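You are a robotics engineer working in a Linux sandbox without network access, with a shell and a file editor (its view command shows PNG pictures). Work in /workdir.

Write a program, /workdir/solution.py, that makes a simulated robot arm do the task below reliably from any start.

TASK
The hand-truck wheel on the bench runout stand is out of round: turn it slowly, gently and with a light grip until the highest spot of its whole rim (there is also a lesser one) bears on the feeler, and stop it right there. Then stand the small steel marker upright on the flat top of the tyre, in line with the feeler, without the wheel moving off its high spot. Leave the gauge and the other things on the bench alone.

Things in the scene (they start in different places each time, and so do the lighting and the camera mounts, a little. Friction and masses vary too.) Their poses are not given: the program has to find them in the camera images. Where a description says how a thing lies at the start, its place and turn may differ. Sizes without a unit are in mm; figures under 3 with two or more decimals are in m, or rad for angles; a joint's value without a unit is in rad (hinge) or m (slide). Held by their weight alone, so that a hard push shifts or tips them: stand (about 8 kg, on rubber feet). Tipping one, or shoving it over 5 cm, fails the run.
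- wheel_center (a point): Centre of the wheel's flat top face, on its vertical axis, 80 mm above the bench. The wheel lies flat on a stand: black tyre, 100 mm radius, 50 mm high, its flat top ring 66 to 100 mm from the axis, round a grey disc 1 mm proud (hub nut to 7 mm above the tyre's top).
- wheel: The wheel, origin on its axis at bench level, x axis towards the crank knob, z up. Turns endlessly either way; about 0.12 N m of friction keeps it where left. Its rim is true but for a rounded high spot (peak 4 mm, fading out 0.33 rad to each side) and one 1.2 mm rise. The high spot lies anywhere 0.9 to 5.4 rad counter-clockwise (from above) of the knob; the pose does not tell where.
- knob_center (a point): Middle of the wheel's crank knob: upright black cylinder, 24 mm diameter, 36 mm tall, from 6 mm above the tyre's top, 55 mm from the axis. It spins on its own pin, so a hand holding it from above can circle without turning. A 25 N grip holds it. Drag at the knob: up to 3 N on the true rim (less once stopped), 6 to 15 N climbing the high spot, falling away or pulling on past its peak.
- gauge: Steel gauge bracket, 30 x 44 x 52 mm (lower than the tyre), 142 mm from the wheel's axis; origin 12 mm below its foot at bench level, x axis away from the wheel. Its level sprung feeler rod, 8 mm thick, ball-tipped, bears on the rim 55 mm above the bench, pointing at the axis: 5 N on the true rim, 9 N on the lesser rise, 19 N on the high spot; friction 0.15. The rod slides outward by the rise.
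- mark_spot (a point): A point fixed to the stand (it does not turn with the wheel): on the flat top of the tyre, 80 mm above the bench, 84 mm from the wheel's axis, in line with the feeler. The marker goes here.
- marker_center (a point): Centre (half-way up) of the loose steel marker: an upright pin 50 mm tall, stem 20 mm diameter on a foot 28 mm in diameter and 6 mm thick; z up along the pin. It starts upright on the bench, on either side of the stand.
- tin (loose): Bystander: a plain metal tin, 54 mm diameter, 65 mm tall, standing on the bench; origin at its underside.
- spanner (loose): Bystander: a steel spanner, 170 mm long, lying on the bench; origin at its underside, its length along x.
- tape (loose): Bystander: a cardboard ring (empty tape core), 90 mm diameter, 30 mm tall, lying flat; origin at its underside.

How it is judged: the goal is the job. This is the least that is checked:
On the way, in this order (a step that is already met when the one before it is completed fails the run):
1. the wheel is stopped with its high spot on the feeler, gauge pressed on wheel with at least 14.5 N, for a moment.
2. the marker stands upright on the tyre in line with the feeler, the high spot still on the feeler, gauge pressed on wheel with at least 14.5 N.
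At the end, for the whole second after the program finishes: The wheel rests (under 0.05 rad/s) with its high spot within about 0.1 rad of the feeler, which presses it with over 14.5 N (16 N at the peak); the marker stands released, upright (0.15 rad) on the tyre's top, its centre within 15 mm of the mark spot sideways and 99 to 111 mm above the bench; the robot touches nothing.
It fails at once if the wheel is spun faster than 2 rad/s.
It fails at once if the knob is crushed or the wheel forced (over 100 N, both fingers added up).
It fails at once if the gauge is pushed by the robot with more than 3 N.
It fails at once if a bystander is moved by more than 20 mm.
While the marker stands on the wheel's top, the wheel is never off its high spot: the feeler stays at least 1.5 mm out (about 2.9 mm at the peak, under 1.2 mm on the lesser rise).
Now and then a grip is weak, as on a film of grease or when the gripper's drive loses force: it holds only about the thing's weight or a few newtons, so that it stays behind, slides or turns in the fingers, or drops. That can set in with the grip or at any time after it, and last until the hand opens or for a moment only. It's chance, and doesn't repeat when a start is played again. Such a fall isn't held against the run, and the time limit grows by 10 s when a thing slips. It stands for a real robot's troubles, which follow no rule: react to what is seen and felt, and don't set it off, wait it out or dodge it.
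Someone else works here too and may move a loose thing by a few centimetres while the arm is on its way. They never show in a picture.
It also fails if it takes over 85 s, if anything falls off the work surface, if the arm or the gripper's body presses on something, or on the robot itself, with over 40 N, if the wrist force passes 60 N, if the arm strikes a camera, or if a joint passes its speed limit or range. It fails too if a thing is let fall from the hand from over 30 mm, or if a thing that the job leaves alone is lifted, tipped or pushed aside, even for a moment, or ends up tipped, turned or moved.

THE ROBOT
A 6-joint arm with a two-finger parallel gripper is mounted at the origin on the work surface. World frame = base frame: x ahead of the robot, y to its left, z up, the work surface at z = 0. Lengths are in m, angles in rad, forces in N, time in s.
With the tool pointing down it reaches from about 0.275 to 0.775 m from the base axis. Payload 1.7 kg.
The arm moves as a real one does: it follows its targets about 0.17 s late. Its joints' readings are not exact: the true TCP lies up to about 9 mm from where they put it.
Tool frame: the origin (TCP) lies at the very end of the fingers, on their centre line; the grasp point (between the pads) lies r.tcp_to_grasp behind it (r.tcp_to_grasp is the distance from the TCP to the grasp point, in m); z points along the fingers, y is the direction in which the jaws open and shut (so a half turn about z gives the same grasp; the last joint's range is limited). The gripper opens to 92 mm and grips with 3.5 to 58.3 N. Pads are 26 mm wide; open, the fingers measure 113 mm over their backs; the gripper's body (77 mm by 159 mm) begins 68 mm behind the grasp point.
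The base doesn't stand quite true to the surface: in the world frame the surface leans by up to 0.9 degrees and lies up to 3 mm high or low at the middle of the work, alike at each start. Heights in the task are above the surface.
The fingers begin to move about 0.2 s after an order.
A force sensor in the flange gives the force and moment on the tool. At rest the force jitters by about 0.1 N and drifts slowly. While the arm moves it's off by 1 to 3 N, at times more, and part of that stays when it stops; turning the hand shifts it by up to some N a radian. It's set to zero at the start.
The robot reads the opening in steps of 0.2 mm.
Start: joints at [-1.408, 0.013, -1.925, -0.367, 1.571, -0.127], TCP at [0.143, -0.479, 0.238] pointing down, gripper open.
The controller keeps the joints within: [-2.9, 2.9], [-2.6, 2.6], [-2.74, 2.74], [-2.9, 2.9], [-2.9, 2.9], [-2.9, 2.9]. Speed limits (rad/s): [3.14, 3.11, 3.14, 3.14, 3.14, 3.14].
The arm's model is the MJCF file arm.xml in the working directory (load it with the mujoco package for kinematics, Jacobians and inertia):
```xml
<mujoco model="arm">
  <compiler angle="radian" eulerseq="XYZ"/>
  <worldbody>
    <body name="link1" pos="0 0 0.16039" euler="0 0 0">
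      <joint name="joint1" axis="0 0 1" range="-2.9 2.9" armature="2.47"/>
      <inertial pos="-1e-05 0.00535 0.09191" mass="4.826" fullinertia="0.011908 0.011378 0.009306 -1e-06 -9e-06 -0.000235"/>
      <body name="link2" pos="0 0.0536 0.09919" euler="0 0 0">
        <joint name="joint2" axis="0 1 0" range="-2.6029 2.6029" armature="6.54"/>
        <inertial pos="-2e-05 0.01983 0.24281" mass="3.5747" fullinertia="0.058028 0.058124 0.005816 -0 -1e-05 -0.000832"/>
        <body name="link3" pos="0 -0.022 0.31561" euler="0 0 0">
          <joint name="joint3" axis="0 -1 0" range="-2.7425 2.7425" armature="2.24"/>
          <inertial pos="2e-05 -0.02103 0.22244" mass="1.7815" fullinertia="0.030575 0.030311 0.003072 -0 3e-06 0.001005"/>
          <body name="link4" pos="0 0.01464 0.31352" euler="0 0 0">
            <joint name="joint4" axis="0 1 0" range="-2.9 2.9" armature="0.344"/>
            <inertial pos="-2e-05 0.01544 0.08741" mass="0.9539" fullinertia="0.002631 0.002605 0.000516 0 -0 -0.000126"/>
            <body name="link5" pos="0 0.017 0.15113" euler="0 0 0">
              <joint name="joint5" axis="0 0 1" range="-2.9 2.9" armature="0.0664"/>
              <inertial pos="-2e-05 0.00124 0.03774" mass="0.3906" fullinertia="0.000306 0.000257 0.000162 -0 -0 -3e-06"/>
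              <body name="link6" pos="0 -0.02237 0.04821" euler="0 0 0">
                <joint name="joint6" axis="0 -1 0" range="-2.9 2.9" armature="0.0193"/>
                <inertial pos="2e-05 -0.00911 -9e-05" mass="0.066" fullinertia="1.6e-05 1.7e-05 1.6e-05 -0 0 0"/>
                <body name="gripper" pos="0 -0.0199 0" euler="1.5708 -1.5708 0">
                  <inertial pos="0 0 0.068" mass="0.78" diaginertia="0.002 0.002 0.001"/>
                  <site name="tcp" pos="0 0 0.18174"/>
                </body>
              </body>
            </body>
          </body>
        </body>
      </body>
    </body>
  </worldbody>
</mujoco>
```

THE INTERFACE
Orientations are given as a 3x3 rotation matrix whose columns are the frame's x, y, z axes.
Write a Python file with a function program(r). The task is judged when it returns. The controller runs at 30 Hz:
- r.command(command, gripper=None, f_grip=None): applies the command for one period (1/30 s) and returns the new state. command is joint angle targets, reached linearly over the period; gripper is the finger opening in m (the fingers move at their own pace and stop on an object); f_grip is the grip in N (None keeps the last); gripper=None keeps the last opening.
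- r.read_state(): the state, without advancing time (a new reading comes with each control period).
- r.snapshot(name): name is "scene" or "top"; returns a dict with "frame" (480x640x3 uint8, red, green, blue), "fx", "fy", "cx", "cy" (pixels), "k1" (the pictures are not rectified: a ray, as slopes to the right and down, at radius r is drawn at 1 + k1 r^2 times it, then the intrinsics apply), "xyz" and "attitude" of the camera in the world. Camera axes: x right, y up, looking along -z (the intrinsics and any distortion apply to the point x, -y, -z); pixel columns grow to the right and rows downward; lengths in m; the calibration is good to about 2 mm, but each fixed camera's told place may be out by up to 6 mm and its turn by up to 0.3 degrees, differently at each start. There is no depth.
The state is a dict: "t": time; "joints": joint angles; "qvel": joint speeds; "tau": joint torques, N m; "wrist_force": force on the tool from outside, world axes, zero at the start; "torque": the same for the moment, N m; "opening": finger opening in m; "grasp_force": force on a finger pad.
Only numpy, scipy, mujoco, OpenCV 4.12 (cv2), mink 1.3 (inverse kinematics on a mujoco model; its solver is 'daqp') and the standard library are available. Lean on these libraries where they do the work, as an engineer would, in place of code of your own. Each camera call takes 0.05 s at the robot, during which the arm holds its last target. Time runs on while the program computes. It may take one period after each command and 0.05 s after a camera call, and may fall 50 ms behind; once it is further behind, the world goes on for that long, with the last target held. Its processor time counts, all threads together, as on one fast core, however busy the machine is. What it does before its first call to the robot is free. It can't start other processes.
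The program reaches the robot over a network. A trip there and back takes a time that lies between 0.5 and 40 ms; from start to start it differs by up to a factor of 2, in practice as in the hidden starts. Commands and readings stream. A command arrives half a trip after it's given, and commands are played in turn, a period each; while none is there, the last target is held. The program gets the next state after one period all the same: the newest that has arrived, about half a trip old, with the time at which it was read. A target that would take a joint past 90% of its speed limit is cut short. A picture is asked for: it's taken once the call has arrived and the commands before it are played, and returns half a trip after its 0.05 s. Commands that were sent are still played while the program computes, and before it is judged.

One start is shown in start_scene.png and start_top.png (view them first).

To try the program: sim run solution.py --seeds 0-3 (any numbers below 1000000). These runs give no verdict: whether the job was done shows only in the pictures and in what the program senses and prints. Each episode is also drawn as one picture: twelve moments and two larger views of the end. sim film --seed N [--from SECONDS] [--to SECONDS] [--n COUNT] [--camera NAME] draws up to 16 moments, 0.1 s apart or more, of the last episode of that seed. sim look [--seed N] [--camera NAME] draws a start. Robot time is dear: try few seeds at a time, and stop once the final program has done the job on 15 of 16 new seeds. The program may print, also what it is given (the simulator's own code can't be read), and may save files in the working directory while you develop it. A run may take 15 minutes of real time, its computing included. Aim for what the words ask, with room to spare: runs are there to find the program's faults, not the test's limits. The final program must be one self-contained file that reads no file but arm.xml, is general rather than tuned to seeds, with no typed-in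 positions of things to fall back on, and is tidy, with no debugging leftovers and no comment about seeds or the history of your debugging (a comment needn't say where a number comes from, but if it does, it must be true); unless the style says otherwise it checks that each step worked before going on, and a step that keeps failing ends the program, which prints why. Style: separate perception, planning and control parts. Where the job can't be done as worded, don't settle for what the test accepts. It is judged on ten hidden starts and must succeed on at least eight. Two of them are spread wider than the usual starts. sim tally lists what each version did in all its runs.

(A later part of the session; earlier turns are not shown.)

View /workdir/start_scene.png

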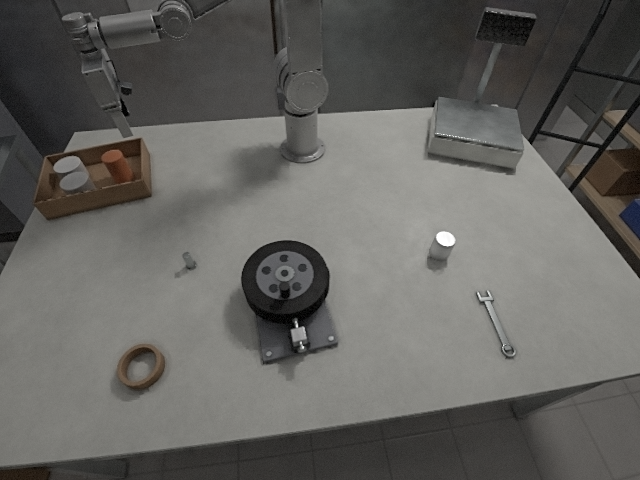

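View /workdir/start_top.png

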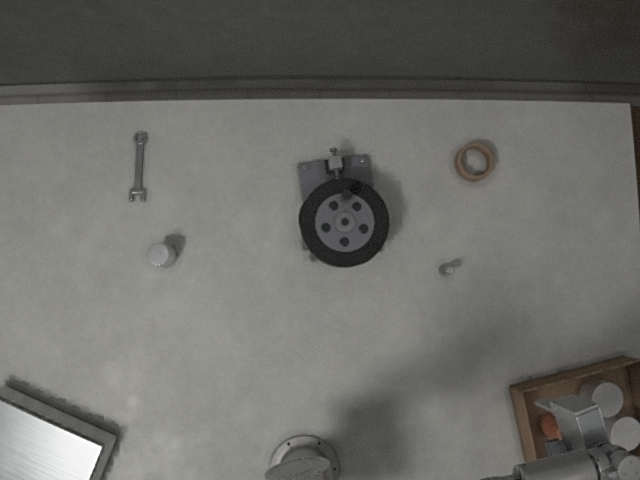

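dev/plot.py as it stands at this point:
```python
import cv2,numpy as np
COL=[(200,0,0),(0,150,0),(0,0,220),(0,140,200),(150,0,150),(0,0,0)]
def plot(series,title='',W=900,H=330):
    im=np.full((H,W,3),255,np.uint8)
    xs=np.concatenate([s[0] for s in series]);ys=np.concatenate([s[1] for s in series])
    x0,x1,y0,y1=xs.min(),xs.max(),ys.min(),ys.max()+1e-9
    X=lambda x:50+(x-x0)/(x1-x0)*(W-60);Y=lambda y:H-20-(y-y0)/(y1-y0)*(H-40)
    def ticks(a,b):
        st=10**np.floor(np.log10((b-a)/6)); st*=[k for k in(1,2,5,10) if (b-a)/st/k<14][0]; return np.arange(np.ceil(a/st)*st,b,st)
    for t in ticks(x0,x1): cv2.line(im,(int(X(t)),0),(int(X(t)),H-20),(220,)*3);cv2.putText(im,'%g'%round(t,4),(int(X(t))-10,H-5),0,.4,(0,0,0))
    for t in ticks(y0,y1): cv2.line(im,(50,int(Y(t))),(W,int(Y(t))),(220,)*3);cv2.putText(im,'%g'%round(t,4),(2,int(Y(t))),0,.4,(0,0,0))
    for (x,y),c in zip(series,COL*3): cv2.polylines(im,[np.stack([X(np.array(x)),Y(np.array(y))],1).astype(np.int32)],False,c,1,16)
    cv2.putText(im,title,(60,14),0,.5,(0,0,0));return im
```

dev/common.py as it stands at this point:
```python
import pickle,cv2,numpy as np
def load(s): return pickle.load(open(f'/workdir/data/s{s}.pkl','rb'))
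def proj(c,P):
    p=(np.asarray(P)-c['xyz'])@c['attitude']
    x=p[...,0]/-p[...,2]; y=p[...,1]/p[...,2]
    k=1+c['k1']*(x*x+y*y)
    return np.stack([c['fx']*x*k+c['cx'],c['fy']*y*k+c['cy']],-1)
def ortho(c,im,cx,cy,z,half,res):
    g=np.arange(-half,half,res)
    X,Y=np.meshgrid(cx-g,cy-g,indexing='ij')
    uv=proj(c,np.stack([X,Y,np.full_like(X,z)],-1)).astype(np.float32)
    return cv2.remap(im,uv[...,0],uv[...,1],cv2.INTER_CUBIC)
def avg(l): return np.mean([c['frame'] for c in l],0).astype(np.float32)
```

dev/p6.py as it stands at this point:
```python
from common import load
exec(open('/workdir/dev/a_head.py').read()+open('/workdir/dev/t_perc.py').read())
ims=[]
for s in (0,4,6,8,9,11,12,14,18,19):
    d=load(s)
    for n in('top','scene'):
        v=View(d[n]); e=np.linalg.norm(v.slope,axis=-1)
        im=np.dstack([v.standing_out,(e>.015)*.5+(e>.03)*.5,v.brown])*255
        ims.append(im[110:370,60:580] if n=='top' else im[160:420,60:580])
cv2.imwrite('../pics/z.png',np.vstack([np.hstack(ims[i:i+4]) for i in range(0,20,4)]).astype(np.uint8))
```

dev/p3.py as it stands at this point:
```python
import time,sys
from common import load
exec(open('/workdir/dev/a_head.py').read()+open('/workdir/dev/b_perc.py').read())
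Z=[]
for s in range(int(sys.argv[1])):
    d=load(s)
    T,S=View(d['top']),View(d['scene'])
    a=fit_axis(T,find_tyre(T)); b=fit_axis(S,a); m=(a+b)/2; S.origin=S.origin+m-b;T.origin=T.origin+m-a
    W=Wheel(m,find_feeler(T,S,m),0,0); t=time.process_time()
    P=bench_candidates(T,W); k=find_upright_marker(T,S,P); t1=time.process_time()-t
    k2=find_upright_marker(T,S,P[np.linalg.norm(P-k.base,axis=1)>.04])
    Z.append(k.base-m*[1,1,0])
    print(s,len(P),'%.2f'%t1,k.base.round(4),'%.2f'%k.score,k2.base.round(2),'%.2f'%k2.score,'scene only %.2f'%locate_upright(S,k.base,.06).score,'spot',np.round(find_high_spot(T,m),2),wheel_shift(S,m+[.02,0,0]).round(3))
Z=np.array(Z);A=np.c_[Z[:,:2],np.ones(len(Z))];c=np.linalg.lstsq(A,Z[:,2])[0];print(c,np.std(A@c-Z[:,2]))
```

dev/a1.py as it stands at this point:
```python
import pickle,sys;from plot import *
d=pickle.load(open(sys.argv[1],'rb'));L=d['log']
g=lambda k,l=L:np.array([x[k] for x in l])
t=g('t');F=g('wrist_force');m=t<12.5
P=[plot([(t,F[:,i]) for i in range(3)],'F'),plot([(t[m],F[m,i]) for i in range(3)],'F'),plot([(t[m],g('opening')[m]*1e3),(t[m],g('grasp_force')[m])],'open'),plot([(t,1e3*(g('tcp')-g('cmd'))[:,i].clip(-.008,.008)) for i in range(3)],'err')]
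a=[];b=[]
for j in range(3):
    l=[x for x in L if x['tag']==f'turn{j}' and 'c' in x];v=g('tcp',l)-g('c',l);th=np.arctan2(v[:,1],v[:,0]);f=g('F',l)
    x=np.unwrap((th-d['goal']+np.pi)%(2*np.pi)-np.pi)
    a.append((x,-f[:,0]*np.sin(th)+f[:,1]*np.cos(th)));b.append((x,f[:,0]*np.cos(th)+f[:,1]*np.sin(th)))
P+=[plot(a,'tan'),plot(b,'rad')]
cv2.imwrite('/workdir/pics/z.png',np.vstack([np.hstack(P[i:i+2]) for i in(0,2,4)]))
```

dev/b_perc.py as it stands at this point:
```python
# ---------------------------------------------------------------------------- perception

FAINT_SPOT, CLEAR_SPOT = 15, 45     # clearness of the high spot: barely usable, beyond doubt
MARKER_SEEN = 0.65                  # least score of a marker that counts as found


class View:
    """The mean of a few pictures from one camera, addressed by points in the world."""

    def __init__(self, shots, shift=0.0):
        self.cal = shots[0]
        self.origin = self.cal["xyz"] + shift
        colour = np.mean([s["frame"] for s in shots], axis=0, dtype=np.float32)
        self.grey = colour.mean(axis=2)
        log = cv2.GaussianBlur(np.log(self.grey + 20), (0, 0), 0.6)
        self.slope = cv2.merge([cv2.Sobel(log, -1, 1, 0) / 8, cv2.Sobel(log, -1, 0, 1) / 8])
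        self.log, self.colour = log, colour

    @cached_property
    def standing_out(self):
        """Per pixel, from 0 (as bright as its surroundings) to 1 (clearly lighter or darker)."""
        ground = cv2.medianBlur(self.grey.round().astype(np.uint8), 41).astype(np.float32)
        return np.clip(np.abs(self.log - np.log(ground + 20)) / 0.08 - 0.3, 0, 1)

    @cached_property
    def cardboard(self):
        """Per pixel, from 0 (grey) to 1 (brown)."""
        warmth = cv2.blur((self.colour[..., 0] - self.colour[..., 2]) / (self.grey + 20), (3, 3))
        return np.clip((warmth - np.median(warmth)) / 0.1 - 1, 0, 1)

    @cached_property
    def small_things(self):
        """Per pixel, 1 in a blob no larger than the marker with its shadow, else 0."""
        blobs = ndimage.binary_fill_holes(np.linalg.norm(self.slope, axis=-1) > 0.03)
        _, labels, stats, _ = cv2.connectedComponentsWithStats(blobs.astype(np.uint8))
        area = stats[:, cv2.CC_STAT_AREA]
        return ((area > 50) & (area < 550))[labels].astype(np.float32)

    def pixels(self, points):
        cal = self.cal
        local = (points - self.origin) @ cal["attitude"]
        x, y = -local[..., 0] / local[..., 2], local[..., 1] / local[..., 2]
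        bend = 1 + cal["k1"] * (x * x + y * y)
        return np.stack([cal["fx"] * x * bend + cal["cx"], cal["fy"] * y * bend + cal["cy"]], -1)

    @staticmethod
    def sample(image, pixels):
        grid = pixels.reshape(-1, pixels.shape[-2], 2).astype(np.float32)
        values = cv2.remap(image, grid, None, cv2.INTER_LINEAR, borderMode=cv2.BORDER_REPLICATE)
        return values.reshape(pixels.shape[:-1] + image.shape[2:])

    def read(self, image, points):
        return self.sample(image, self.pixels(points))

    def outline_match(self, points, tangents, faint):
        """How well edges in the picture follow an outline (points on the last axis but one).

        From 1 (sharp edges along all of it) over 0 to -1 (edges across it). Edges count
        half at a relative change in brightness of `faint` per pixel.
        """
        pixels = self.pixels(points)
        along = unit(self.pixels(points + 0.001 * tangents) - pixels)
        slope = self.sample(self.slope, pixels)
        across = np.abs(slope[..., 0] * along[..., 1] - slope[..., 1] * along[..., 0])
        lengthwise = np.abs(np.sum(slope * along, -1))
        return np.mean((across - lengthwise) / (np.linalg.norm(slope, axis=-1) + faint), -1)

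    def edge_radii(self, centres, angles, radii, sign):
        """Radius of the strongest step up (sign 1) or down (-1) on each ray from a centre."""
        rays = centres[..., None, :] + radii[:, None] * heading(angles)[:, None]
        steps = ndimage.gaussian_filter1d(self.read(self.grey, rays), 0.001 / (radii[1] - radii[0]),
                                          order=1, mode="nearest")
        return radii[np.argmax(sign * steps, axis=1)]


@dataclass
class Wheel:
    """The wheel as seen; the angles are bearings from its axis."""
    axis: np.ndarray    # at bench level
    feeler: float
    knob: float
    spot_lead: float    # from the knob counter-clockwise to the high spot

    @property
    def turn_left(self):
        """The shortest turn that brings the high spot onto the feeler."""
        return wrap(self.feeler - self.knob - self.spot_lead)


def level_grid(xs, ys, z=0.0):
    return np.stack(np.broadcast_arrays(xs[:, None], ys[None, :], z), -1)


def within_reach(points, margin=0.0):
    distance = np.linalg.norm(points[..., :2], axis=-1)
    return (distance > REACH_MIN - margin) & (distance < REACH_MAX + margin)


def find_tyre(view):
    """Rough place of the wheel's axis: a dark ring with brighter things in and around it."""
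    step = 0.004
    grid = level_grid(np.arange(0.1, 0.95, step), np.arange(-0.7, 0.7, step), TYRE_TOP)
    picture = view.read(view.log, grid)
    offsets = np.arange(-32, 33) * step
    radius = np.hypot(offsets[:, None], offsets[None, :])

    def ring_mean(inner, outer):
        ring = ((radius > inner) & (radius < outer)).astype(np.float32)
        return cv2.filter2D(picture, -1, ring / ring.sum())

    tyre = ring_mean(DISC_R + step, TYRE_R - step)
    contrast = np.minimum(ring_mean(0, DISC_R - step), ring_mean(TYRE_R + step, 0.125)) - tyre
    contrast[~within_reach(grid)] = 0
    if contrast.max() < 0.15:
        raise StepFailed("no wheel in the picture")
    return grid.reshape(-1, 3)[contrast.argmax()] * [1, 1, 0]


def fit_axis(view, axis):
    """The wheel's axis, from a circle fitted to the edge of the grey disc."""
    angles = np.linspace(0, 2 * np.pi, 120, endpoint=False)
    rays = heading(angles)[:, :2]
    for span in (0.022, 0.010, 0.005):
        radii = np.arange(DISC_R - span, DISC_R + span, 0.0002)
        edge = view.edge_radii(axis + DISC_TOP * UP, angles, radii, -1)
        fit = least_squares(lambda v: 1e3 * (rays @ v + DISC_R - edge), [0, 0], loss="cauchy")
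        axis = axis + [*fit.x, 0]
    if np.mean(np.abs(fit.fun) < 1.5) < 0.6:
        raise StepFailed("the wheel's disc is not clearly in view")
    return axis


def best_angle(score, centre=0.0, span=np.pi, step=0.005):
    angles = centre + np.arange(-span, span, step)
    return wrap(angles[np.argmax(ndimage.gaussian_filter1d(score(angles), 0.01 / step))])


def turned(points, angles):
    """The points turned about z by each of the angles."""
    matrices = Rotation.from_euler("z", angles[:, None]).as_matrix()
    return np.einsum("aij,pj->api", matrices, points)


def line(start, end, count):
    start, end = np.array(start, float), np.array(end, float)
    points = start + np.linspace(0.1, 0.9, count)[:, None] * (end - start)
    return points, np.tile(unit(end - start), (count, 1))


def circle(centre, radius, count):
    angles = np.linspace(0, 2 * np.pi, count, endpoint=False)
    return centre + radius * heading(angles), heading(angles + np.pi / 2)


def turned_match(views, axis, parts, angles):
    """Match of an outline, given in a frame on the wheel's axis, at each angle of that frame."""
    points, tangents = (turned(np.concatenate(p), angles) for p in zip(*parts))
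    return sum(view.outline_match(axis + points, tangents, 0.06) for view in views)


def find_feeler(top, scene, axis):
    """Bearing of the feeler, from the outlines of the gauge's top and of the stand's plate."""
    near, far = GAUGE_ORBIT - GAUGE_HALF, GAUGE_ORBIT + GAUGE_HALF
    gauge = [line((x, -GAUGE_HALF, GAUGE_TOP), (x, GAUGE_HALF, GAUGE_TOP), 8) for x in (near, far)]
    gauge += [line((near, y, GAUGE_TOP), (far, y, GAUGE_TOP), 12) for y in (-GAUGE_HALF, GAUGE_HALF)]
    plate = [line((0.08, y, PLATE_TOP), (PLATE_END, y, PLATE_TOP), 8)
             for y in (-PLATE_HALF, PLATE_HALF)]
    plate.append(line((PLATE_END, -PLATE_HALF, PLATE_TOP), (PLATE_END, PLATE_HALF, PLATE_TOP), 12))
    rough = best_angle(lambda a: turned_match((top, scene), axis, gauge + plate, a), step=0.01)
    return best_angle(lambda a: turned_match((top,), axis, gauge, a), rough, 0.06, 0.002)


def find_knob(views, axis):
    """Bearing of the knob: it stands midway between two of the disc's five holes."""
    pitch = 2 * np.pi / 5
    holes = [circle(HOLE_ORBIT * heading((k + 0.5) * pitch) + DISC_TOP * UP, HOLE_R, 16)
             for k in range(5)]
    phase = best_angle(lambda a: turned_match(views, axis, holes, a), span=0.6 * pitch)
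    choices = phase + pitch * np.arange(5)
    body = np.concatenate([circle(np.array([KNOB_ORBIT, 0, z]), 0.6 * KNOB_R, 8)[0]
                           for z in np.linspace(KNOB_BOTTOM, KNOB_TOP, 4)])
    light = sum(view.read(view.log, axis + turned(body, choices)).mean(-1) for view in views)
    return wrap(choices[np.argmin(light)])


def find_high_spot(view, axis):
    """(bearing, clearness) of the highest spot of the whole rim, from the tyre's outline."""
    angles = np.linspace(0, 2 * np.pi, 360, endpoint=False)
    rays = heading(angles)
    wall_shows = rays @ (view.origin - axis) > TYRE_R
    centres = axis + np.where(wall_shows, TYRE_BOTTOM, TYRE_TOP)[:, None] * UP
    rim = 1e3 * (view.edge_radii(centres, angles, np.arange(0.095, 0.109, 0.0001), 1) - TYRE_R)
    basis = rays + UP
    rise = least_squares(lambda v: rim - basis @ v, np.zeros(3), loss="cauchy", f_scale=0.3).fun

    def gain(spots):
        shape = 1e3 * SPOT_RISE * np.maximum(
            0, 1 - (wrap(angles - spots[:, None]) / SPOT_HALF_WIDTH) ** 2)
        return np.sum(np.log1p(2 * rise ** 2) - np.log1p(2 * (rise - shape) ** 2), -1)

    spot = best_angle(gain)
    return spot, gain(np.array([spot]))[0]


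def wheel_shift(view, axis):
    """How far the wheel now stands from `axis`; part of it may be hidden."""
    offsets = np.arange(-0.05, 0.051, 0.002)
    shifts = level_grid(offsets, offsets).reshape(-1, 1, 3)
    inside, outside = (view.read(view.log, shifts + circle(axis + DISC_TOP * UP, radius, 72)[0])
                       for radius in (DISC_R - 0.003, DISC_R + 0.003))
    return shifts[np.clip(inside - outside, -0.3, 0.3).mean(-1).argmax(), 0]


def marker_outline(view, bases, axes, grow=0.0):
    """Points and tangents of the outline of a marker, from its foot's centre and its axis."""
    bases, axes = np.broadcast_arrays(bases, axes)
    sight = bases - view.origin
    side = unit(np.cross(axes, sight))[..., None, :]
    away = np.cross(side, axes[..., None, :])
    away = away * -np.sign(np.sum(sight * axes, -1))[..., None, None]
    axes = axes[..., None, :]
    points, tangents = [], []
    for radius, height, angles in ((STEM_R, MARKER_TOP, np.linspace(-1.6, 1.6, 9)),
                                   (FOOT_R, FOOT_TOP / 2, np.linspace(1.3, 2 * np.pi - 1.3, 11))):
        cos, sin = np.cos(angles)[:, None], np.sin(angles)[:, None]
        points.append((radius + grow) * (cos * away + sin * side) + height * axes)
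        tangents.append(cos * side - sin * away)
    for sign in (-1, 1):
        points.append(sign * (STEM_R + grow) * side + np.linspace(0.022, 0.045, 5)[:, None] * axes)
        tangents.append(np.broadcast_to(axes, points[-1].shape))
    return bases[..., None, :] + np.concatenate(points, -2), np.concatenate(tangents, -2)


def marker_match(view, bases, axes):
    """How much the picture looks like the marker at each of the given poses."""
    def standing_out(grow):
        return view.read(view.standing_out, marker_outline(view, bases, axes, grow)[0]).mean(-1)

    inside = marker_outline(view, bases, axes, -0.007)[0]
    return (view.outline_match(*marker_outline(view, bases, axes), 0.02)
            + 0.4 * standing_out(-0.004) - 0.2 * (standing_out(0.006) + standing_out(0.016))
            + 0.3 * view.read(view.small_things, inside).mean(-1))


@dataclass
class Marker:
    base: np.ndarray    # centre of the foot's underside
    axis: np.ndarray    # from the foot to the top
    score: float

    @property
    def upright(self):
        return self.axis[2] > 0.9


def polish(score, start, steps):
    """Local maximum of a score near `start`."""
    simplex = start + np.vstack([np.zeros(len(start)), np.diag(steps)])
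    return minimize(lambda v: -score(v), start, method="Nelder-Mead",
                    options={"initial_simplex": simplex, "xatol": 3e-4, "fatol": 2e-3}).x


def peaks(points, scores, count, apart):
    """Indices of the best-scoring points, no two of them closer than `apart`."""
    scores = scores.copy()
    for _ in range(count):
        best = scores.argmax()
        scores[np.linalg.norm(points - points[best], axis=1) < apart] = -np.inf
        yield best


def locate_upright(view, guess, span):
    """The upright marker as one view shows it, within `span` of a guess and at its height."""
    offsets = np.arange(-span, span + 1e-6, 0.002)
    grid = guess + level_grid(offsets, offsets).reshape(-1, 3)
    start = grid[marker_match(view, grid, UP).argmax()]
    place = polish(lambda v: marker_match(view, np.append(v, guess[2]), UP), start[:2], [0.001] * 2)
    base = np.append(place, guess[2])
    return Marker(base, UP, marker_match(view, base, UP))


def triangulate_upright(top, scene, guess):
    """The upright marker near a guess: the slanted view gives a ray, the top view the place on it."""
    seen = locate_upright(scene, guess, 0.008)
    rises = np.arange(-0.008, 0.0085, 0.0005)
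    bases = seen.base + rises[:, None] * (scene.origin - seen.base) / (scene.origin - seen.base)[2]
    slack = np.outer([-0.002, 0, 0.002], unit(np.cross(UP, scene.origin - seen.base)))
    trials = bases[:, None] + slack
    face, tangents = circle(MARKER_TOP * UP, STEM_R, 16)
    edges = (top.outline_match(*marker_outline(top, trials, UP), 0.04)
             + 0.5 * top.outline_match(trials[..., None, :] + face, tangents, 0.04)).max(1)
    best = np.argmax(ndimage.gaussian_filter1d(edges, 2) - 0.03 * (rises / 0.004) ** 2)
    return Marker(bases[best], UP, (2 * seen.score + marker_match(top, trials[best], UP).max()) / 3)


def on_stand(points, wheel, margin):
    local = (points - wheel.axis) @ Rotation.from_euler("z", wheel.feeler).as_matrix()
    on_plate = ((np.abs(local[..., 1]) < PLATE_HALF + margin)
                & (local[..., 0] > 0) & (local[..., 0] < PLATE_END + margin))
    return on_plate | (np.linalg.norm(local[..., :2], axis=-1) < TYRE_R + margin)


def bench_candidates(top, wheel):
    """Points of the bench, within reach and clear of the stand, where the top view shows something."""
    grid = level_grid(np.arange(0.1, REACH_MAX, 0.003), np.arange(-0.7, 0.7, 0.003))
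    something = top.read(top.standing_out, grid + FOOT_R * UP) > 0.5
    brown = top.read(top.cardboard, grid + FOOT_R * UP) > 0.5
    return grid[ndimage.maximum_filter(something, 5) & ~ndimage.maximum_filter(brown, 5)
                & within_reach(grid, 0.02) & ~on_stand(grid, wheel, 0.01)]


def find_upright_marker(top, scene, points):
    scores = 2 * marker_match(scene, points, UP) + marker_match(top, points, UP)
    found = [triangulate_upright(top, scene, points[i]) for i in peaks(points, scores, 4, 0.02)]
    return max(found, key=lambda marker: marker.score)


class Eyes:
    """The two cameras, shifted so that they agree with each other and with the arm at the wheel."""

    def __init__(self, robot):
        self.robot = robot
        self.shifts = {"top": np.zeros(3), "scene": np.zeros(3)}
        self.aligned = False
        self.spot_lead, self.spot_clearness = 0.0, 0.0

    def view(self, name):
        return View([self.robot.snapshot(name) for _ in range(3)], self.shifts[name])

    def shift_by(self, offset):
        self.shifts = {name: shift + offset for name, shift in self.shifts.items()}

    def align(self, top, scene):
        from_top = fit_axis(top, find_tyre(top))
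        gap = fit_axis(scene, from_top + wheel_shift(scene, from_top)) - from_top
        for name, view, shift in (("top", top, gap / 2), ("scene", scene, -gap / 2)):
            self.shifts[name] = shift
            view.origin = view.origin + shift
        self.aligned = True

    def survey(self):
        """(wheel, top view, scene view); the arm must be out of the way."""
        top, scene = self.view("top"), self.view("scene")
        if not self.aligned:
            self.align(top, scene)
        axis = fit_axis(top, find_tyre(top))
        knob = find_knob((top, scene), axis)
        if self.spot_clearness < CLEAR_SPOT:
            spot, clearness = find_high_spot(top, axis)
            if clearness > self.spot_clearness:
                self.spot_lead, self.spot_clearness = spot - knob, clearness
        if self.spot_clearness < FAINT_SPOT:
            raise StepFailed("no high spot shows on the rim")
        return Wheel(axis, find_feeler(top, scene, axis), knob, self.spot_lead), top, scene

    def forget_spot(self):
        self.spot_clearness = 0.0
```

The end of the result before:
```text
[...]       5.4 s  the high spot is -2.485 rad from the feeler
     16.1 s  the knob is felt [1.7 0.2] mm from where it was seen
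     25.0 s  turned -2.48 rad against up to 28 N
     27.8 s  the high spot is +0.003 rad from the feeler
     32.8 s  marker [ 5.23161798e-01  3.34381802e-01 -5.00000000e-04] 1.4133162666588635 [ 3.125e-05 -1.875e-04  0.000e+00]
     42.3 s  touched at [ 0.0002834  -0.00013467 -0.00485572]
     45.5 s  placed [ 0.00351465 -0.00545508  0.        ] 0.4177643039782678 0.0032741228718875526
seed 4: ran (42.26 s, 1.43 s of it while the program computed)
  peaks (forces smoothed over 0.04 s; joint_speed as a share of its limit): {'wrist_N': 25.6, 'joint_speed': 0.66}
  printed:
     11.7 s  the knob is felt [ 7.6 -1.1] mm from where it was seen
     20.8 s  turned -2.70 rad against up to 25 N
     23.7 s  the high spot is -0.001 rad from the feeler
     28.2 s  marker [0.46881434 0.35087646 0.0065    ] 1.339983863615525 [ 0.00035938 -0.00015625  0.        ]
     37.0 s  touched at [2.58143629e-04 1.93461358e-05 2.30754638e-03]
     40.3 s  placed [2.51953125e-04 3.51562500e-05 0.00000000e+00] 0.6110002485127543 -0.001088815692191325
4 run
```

```bash
cd /workdir/dev; ls ../pics; cat > a2.py <<'E'
import pickle,sys;from plot import *
exec(open('/workdir/dev/a_head.py').read()+open('/workdir/dev/b_perc.py').read())
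rows=[]
for s in sys.argv[1:]:
    d=pickle.load(open(f'../data/r{s}.pkl','rb'));L=d['log']
    g=lambda k,l=L:np.array([x[k] for x in l])
    t=g('t');F=g('wrist_force')
    sh,w=d['sv'][-1]; tiles=[]
    for n in('top','scene'):
        v=View([x for m,_,x in d['shots'] if m==n][-3:],sh[n]); p=w['axis']+.084*heading(w['feeler'])+.08*UP
        c=v.pixels(p+.025*UP).round().astype(int)
        im=cv2.resize(v.grey[c[1]-25:c[1]+25,c[0]-25:c[0]+25],None,fx=6,fy=6,interpolation=cv2.INTER_CUBIC)
        im=cv2.cvtColor(np.clip(im*1.8,0,255).astype(np.uint8),cv2.COLOR_GRAY2BGR)
        for q in (v.pixels(marker_outline(v,p,UP)[0])-c+25.5)*6: cv2.circle(im,tuple(q.astype(int)),1,(0,0,255),-1)
        tiles.append(im)
    rows.append(np.hstack([plot([(t,F[:,i]) for i in range(3)]+[(t,g('opening')*250)],s,900,300),plot([(x[:,0],x[:,1]) for x in d['tr'] if len(x)>1],'drag',500,300)]+tiles))
cv2.imwrite('/workdir/pics/z.png',np.vstack(rows))
E
python a2.py 1 2 3 4
```

View /workdir/pics/z.png

```text
all_scene.png
all_top.png
film_25_1.png
film_25_2.png
film_25_3.png
film_29_1.png
film_29_2.png
film_29_3.png
film_29_4.png
look_1.png
look_2.png
z.png
```

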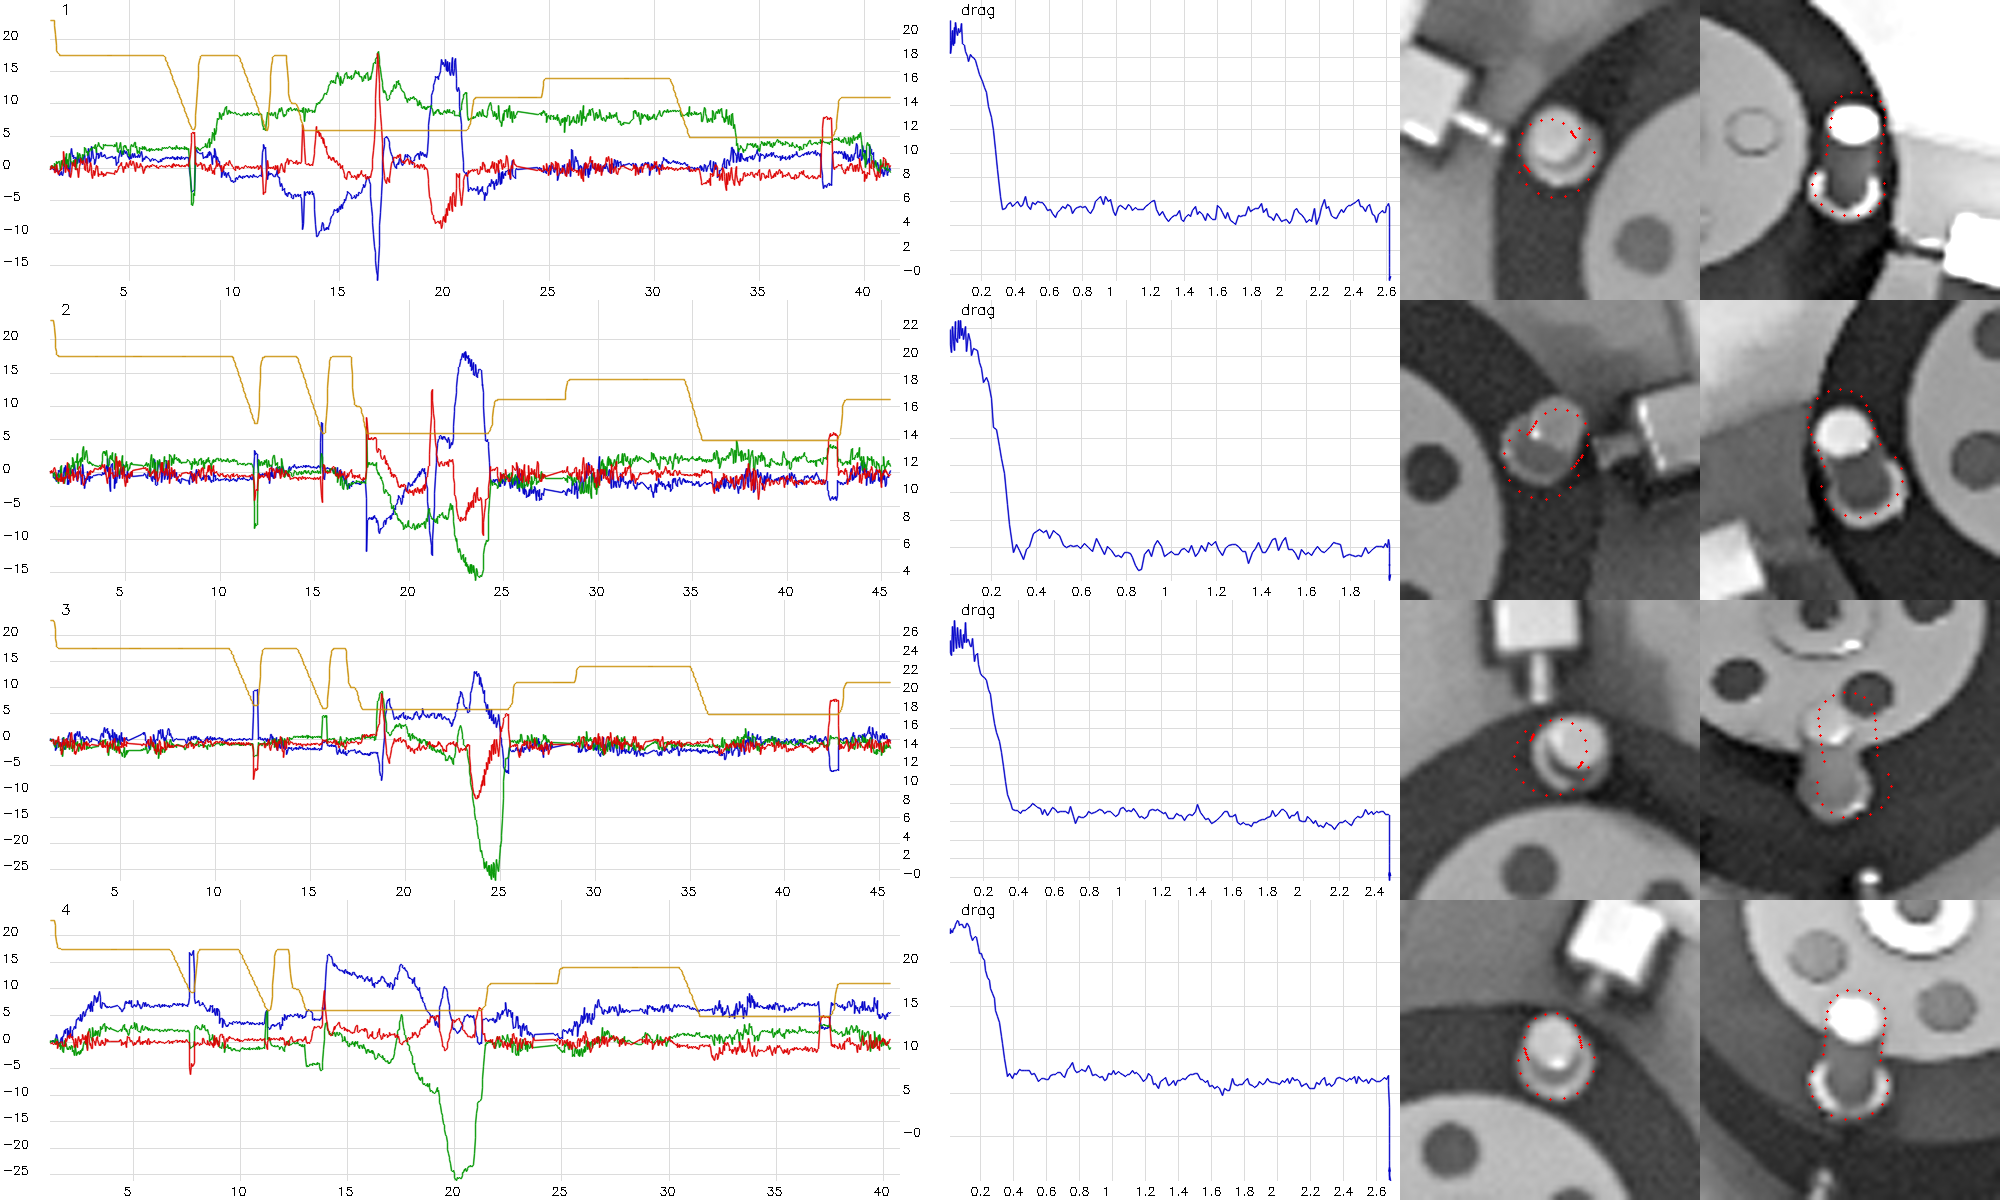

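```bash
cd /workdir/dev; python - <<'E'
s=open('b_perc.py').read()
a=s.index('def triangulate_upright');b=s.index('def on_stand')
s=s[:a]+'''def upright_edges(view, bases):
    """Match of the edges alone of an upright marker, its top face included."""
    face, tangents = circle(MARKER_TOP * UP, STEM_R, 16)
    return (2 * view.outline_match(*marker_outline(view, bases, UP), 0.04)
            + view.outline_match(bases[..., None, :] + face, tangents, 0.04)) / 3


def triangulate_upright(top, scene, guess):
    """The upright marker near a guess: the slanted view gives a ray, the top view the place on it."""
    seen = locate_upright(scene, guess, 0.008)
    sight = scene.origin - seen.base
    rises = np.arange(-0.013, 0.0135, 0.0005)
    bases = seen.base + np.outer(rises, sight / sight[2])
    trials = bases[:, None] + np.outer(np.arange(-0.004, 0.0045, 0.001), unit(np.cross(UP, sight)))
    edges = ndimage.gaussian_filter1d(upright_edges(top, trials).max(1), 2)
    best = np.argmax(edges - 0.06 * (rises / 0.01) ** 2)
    return Marker(bases[best], UP, (2 * seen.score + marker_match(top, trials[best], UP).max()) / 3)


'''+s[b:]
s=s.replace('''class Eyes:''','''def find_marker_on_tyre(top, scene, spot):
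    """The likeliest upright marker standing on the wheel near the mark spot."""
    def score(bases):
        return (upright_edges(top, bases) + upright_edges(scene, bases)) / 2

    offsets = np.arange(-0.03, 0.0305, 0.001)
    grid = spot + level_grid(offsets, offsets).reshape(-1, 3)
    scores = score(grid)
    return Marker(grid[scores.argmax()], UP, scores.max())


class Eyes:''')
open('b_perc.py','w').write(s)
E
cat > p7.py <<'E'
import pickle
from common import load
exec(open('/workdir/dev/a_head.py').read()+open('/workdir/dev/b_perc.py').read())
tiles=[]
for s in range(20):
    d=load(s)
    T,S=View(d['top']),View(d['scene']); E=Eyes(None);E.align(T,S); m=fit_axis(T,find_tyre(T))
    W=Wheel(m,find_feeler(T,S,m),0,0);k=find_upright_marker(T,S,bench_candidates(T,W));p=k.base
    print(s,p.round(4),'empty tyre %.2f'%find_marker_on_tyre(T,S,m+.084*heading(W.feeler)+.08*UP).score)
    t=[]
    for v in(T,S):
        c=v.pixels(p+.025*UP).round().astype(int)
        im=cv2.resize(v.grey[c[1]-16:c[1]+16,c[0]-16:c[0]+16],None,fx=7,fy=7,interpolation=cv2.INTER_CUBIC)
        im=cv2.cvtColor(np.clip(im*1.5,0,255).astype(np.uint8),cv2.COLOR_GRAY2BGR)
        for P in (circle(p+.05*UP,.01,12)[0],marker_outline(v,p,UP)[0]):
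            for q in (v.pixels(P)-c+16.5)*7: cv2.circle(im,tuple(q.astype(int)),1,(0,0,255),-1)
        t.append(im)
    tiles.append(np.hstack(t))
cv2.imwrite('../pics/z.png',np.vstack([np.hstack(tiles[i:i+4]) for i in range(0,20,4)]))
for s in(1,2,3,4):
    d=pickle.load(open(f'../data/r{s}.pkl','rb'));sh,w=d['sv'][-1]
    T,S=[View([x for m,_,x in d['shots'] if m==n][-3:],sh[n]) for n in('top','scene')];p=w['axis']+.084*heading(w['feeler'])+.08*UP
    k=find_marker_on_tyre(T,S,p);print(k.base-p,k.score, find_high_spot(T,w['axis']),w['feeler'])
E
python p7.py
```

View /workdir/pics/z.png

```text
0 [ 0.4677  0.4676 -0.012 ] empty tyre 0.27
1 [ 0.5337  0.3987 -0.0025] empty tyre 0.23
2 [0.4299 0.4296 0.0095] empty tyre 0.31
3 [ 0.5211  0.3347 -0.0015] empty tyre 0.24
4 [0.4614 0.352  0.007 ] empty tyre 0.28
5 [ 0.4959 -0.2704 -0.0025] empty tyre 0.23
6 [ 0.5364 -0.3302 -0.006 ] empty tyre 0.16
7 [0.4489 0.4117 0.005 ] empty tyre 0.36
8 [ 0.3529 -0.4062 -0.0055] empty tyre 0.19
9 [ 0.5906 -0.2422  0.001 ] empty tyre 0.27
10 [0.4997 0.3068 0.0005] empty tyre 0.28
11 [ 0.4453 -0.4158 -0.0075] empty tyre 0.28
12 [0.5977 0.322  0.0035] empty tyre 0.28
13 [ 0.5563  0.4307 -0.007 ] empty tyre 0.21
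14 [ 0.5214 -0.4179 -0.0065] empty tyre 0.25
15 [ 0.5428 -0.2645  0.0015] empty tyre 0.26
16 [0.4001 0.2717 0.005 ] empty tyre 0.28
17 [ 0.5289 -0.338  -0.004 ] empty tyre 0.32
18 [ 0.3874 -0.3448 -0.0045] empty tyre 0.21
19 [ 0.3386 -0.2562  0.0035] empty tyre 0.27
[ 0.004 -0.003  0.   ] 0.7100953857763455 (np.float64(1.123407346410116), np.float64(87.9969053270614)) 1.1404073464101154
[0.005 0.002 0.   ] 0.7019424381196842 (np.float64(-1.3365926535898316), np.float64(56.67225364708142)) -1.2855926535898328
[ 0.003 -0.006  0.   ] 0.4875453504749464 (np.float64(0.1084073464101376), np.float64(73.65730268255362)) 0.1084073464101376
[0.00000000e+00 2.77555756e-17 0.00000000e+00] 0.601103582552525 (np.float64(-0.4365926535898508), np.float64(83.55699287241306)) -0.43759265358985067
```

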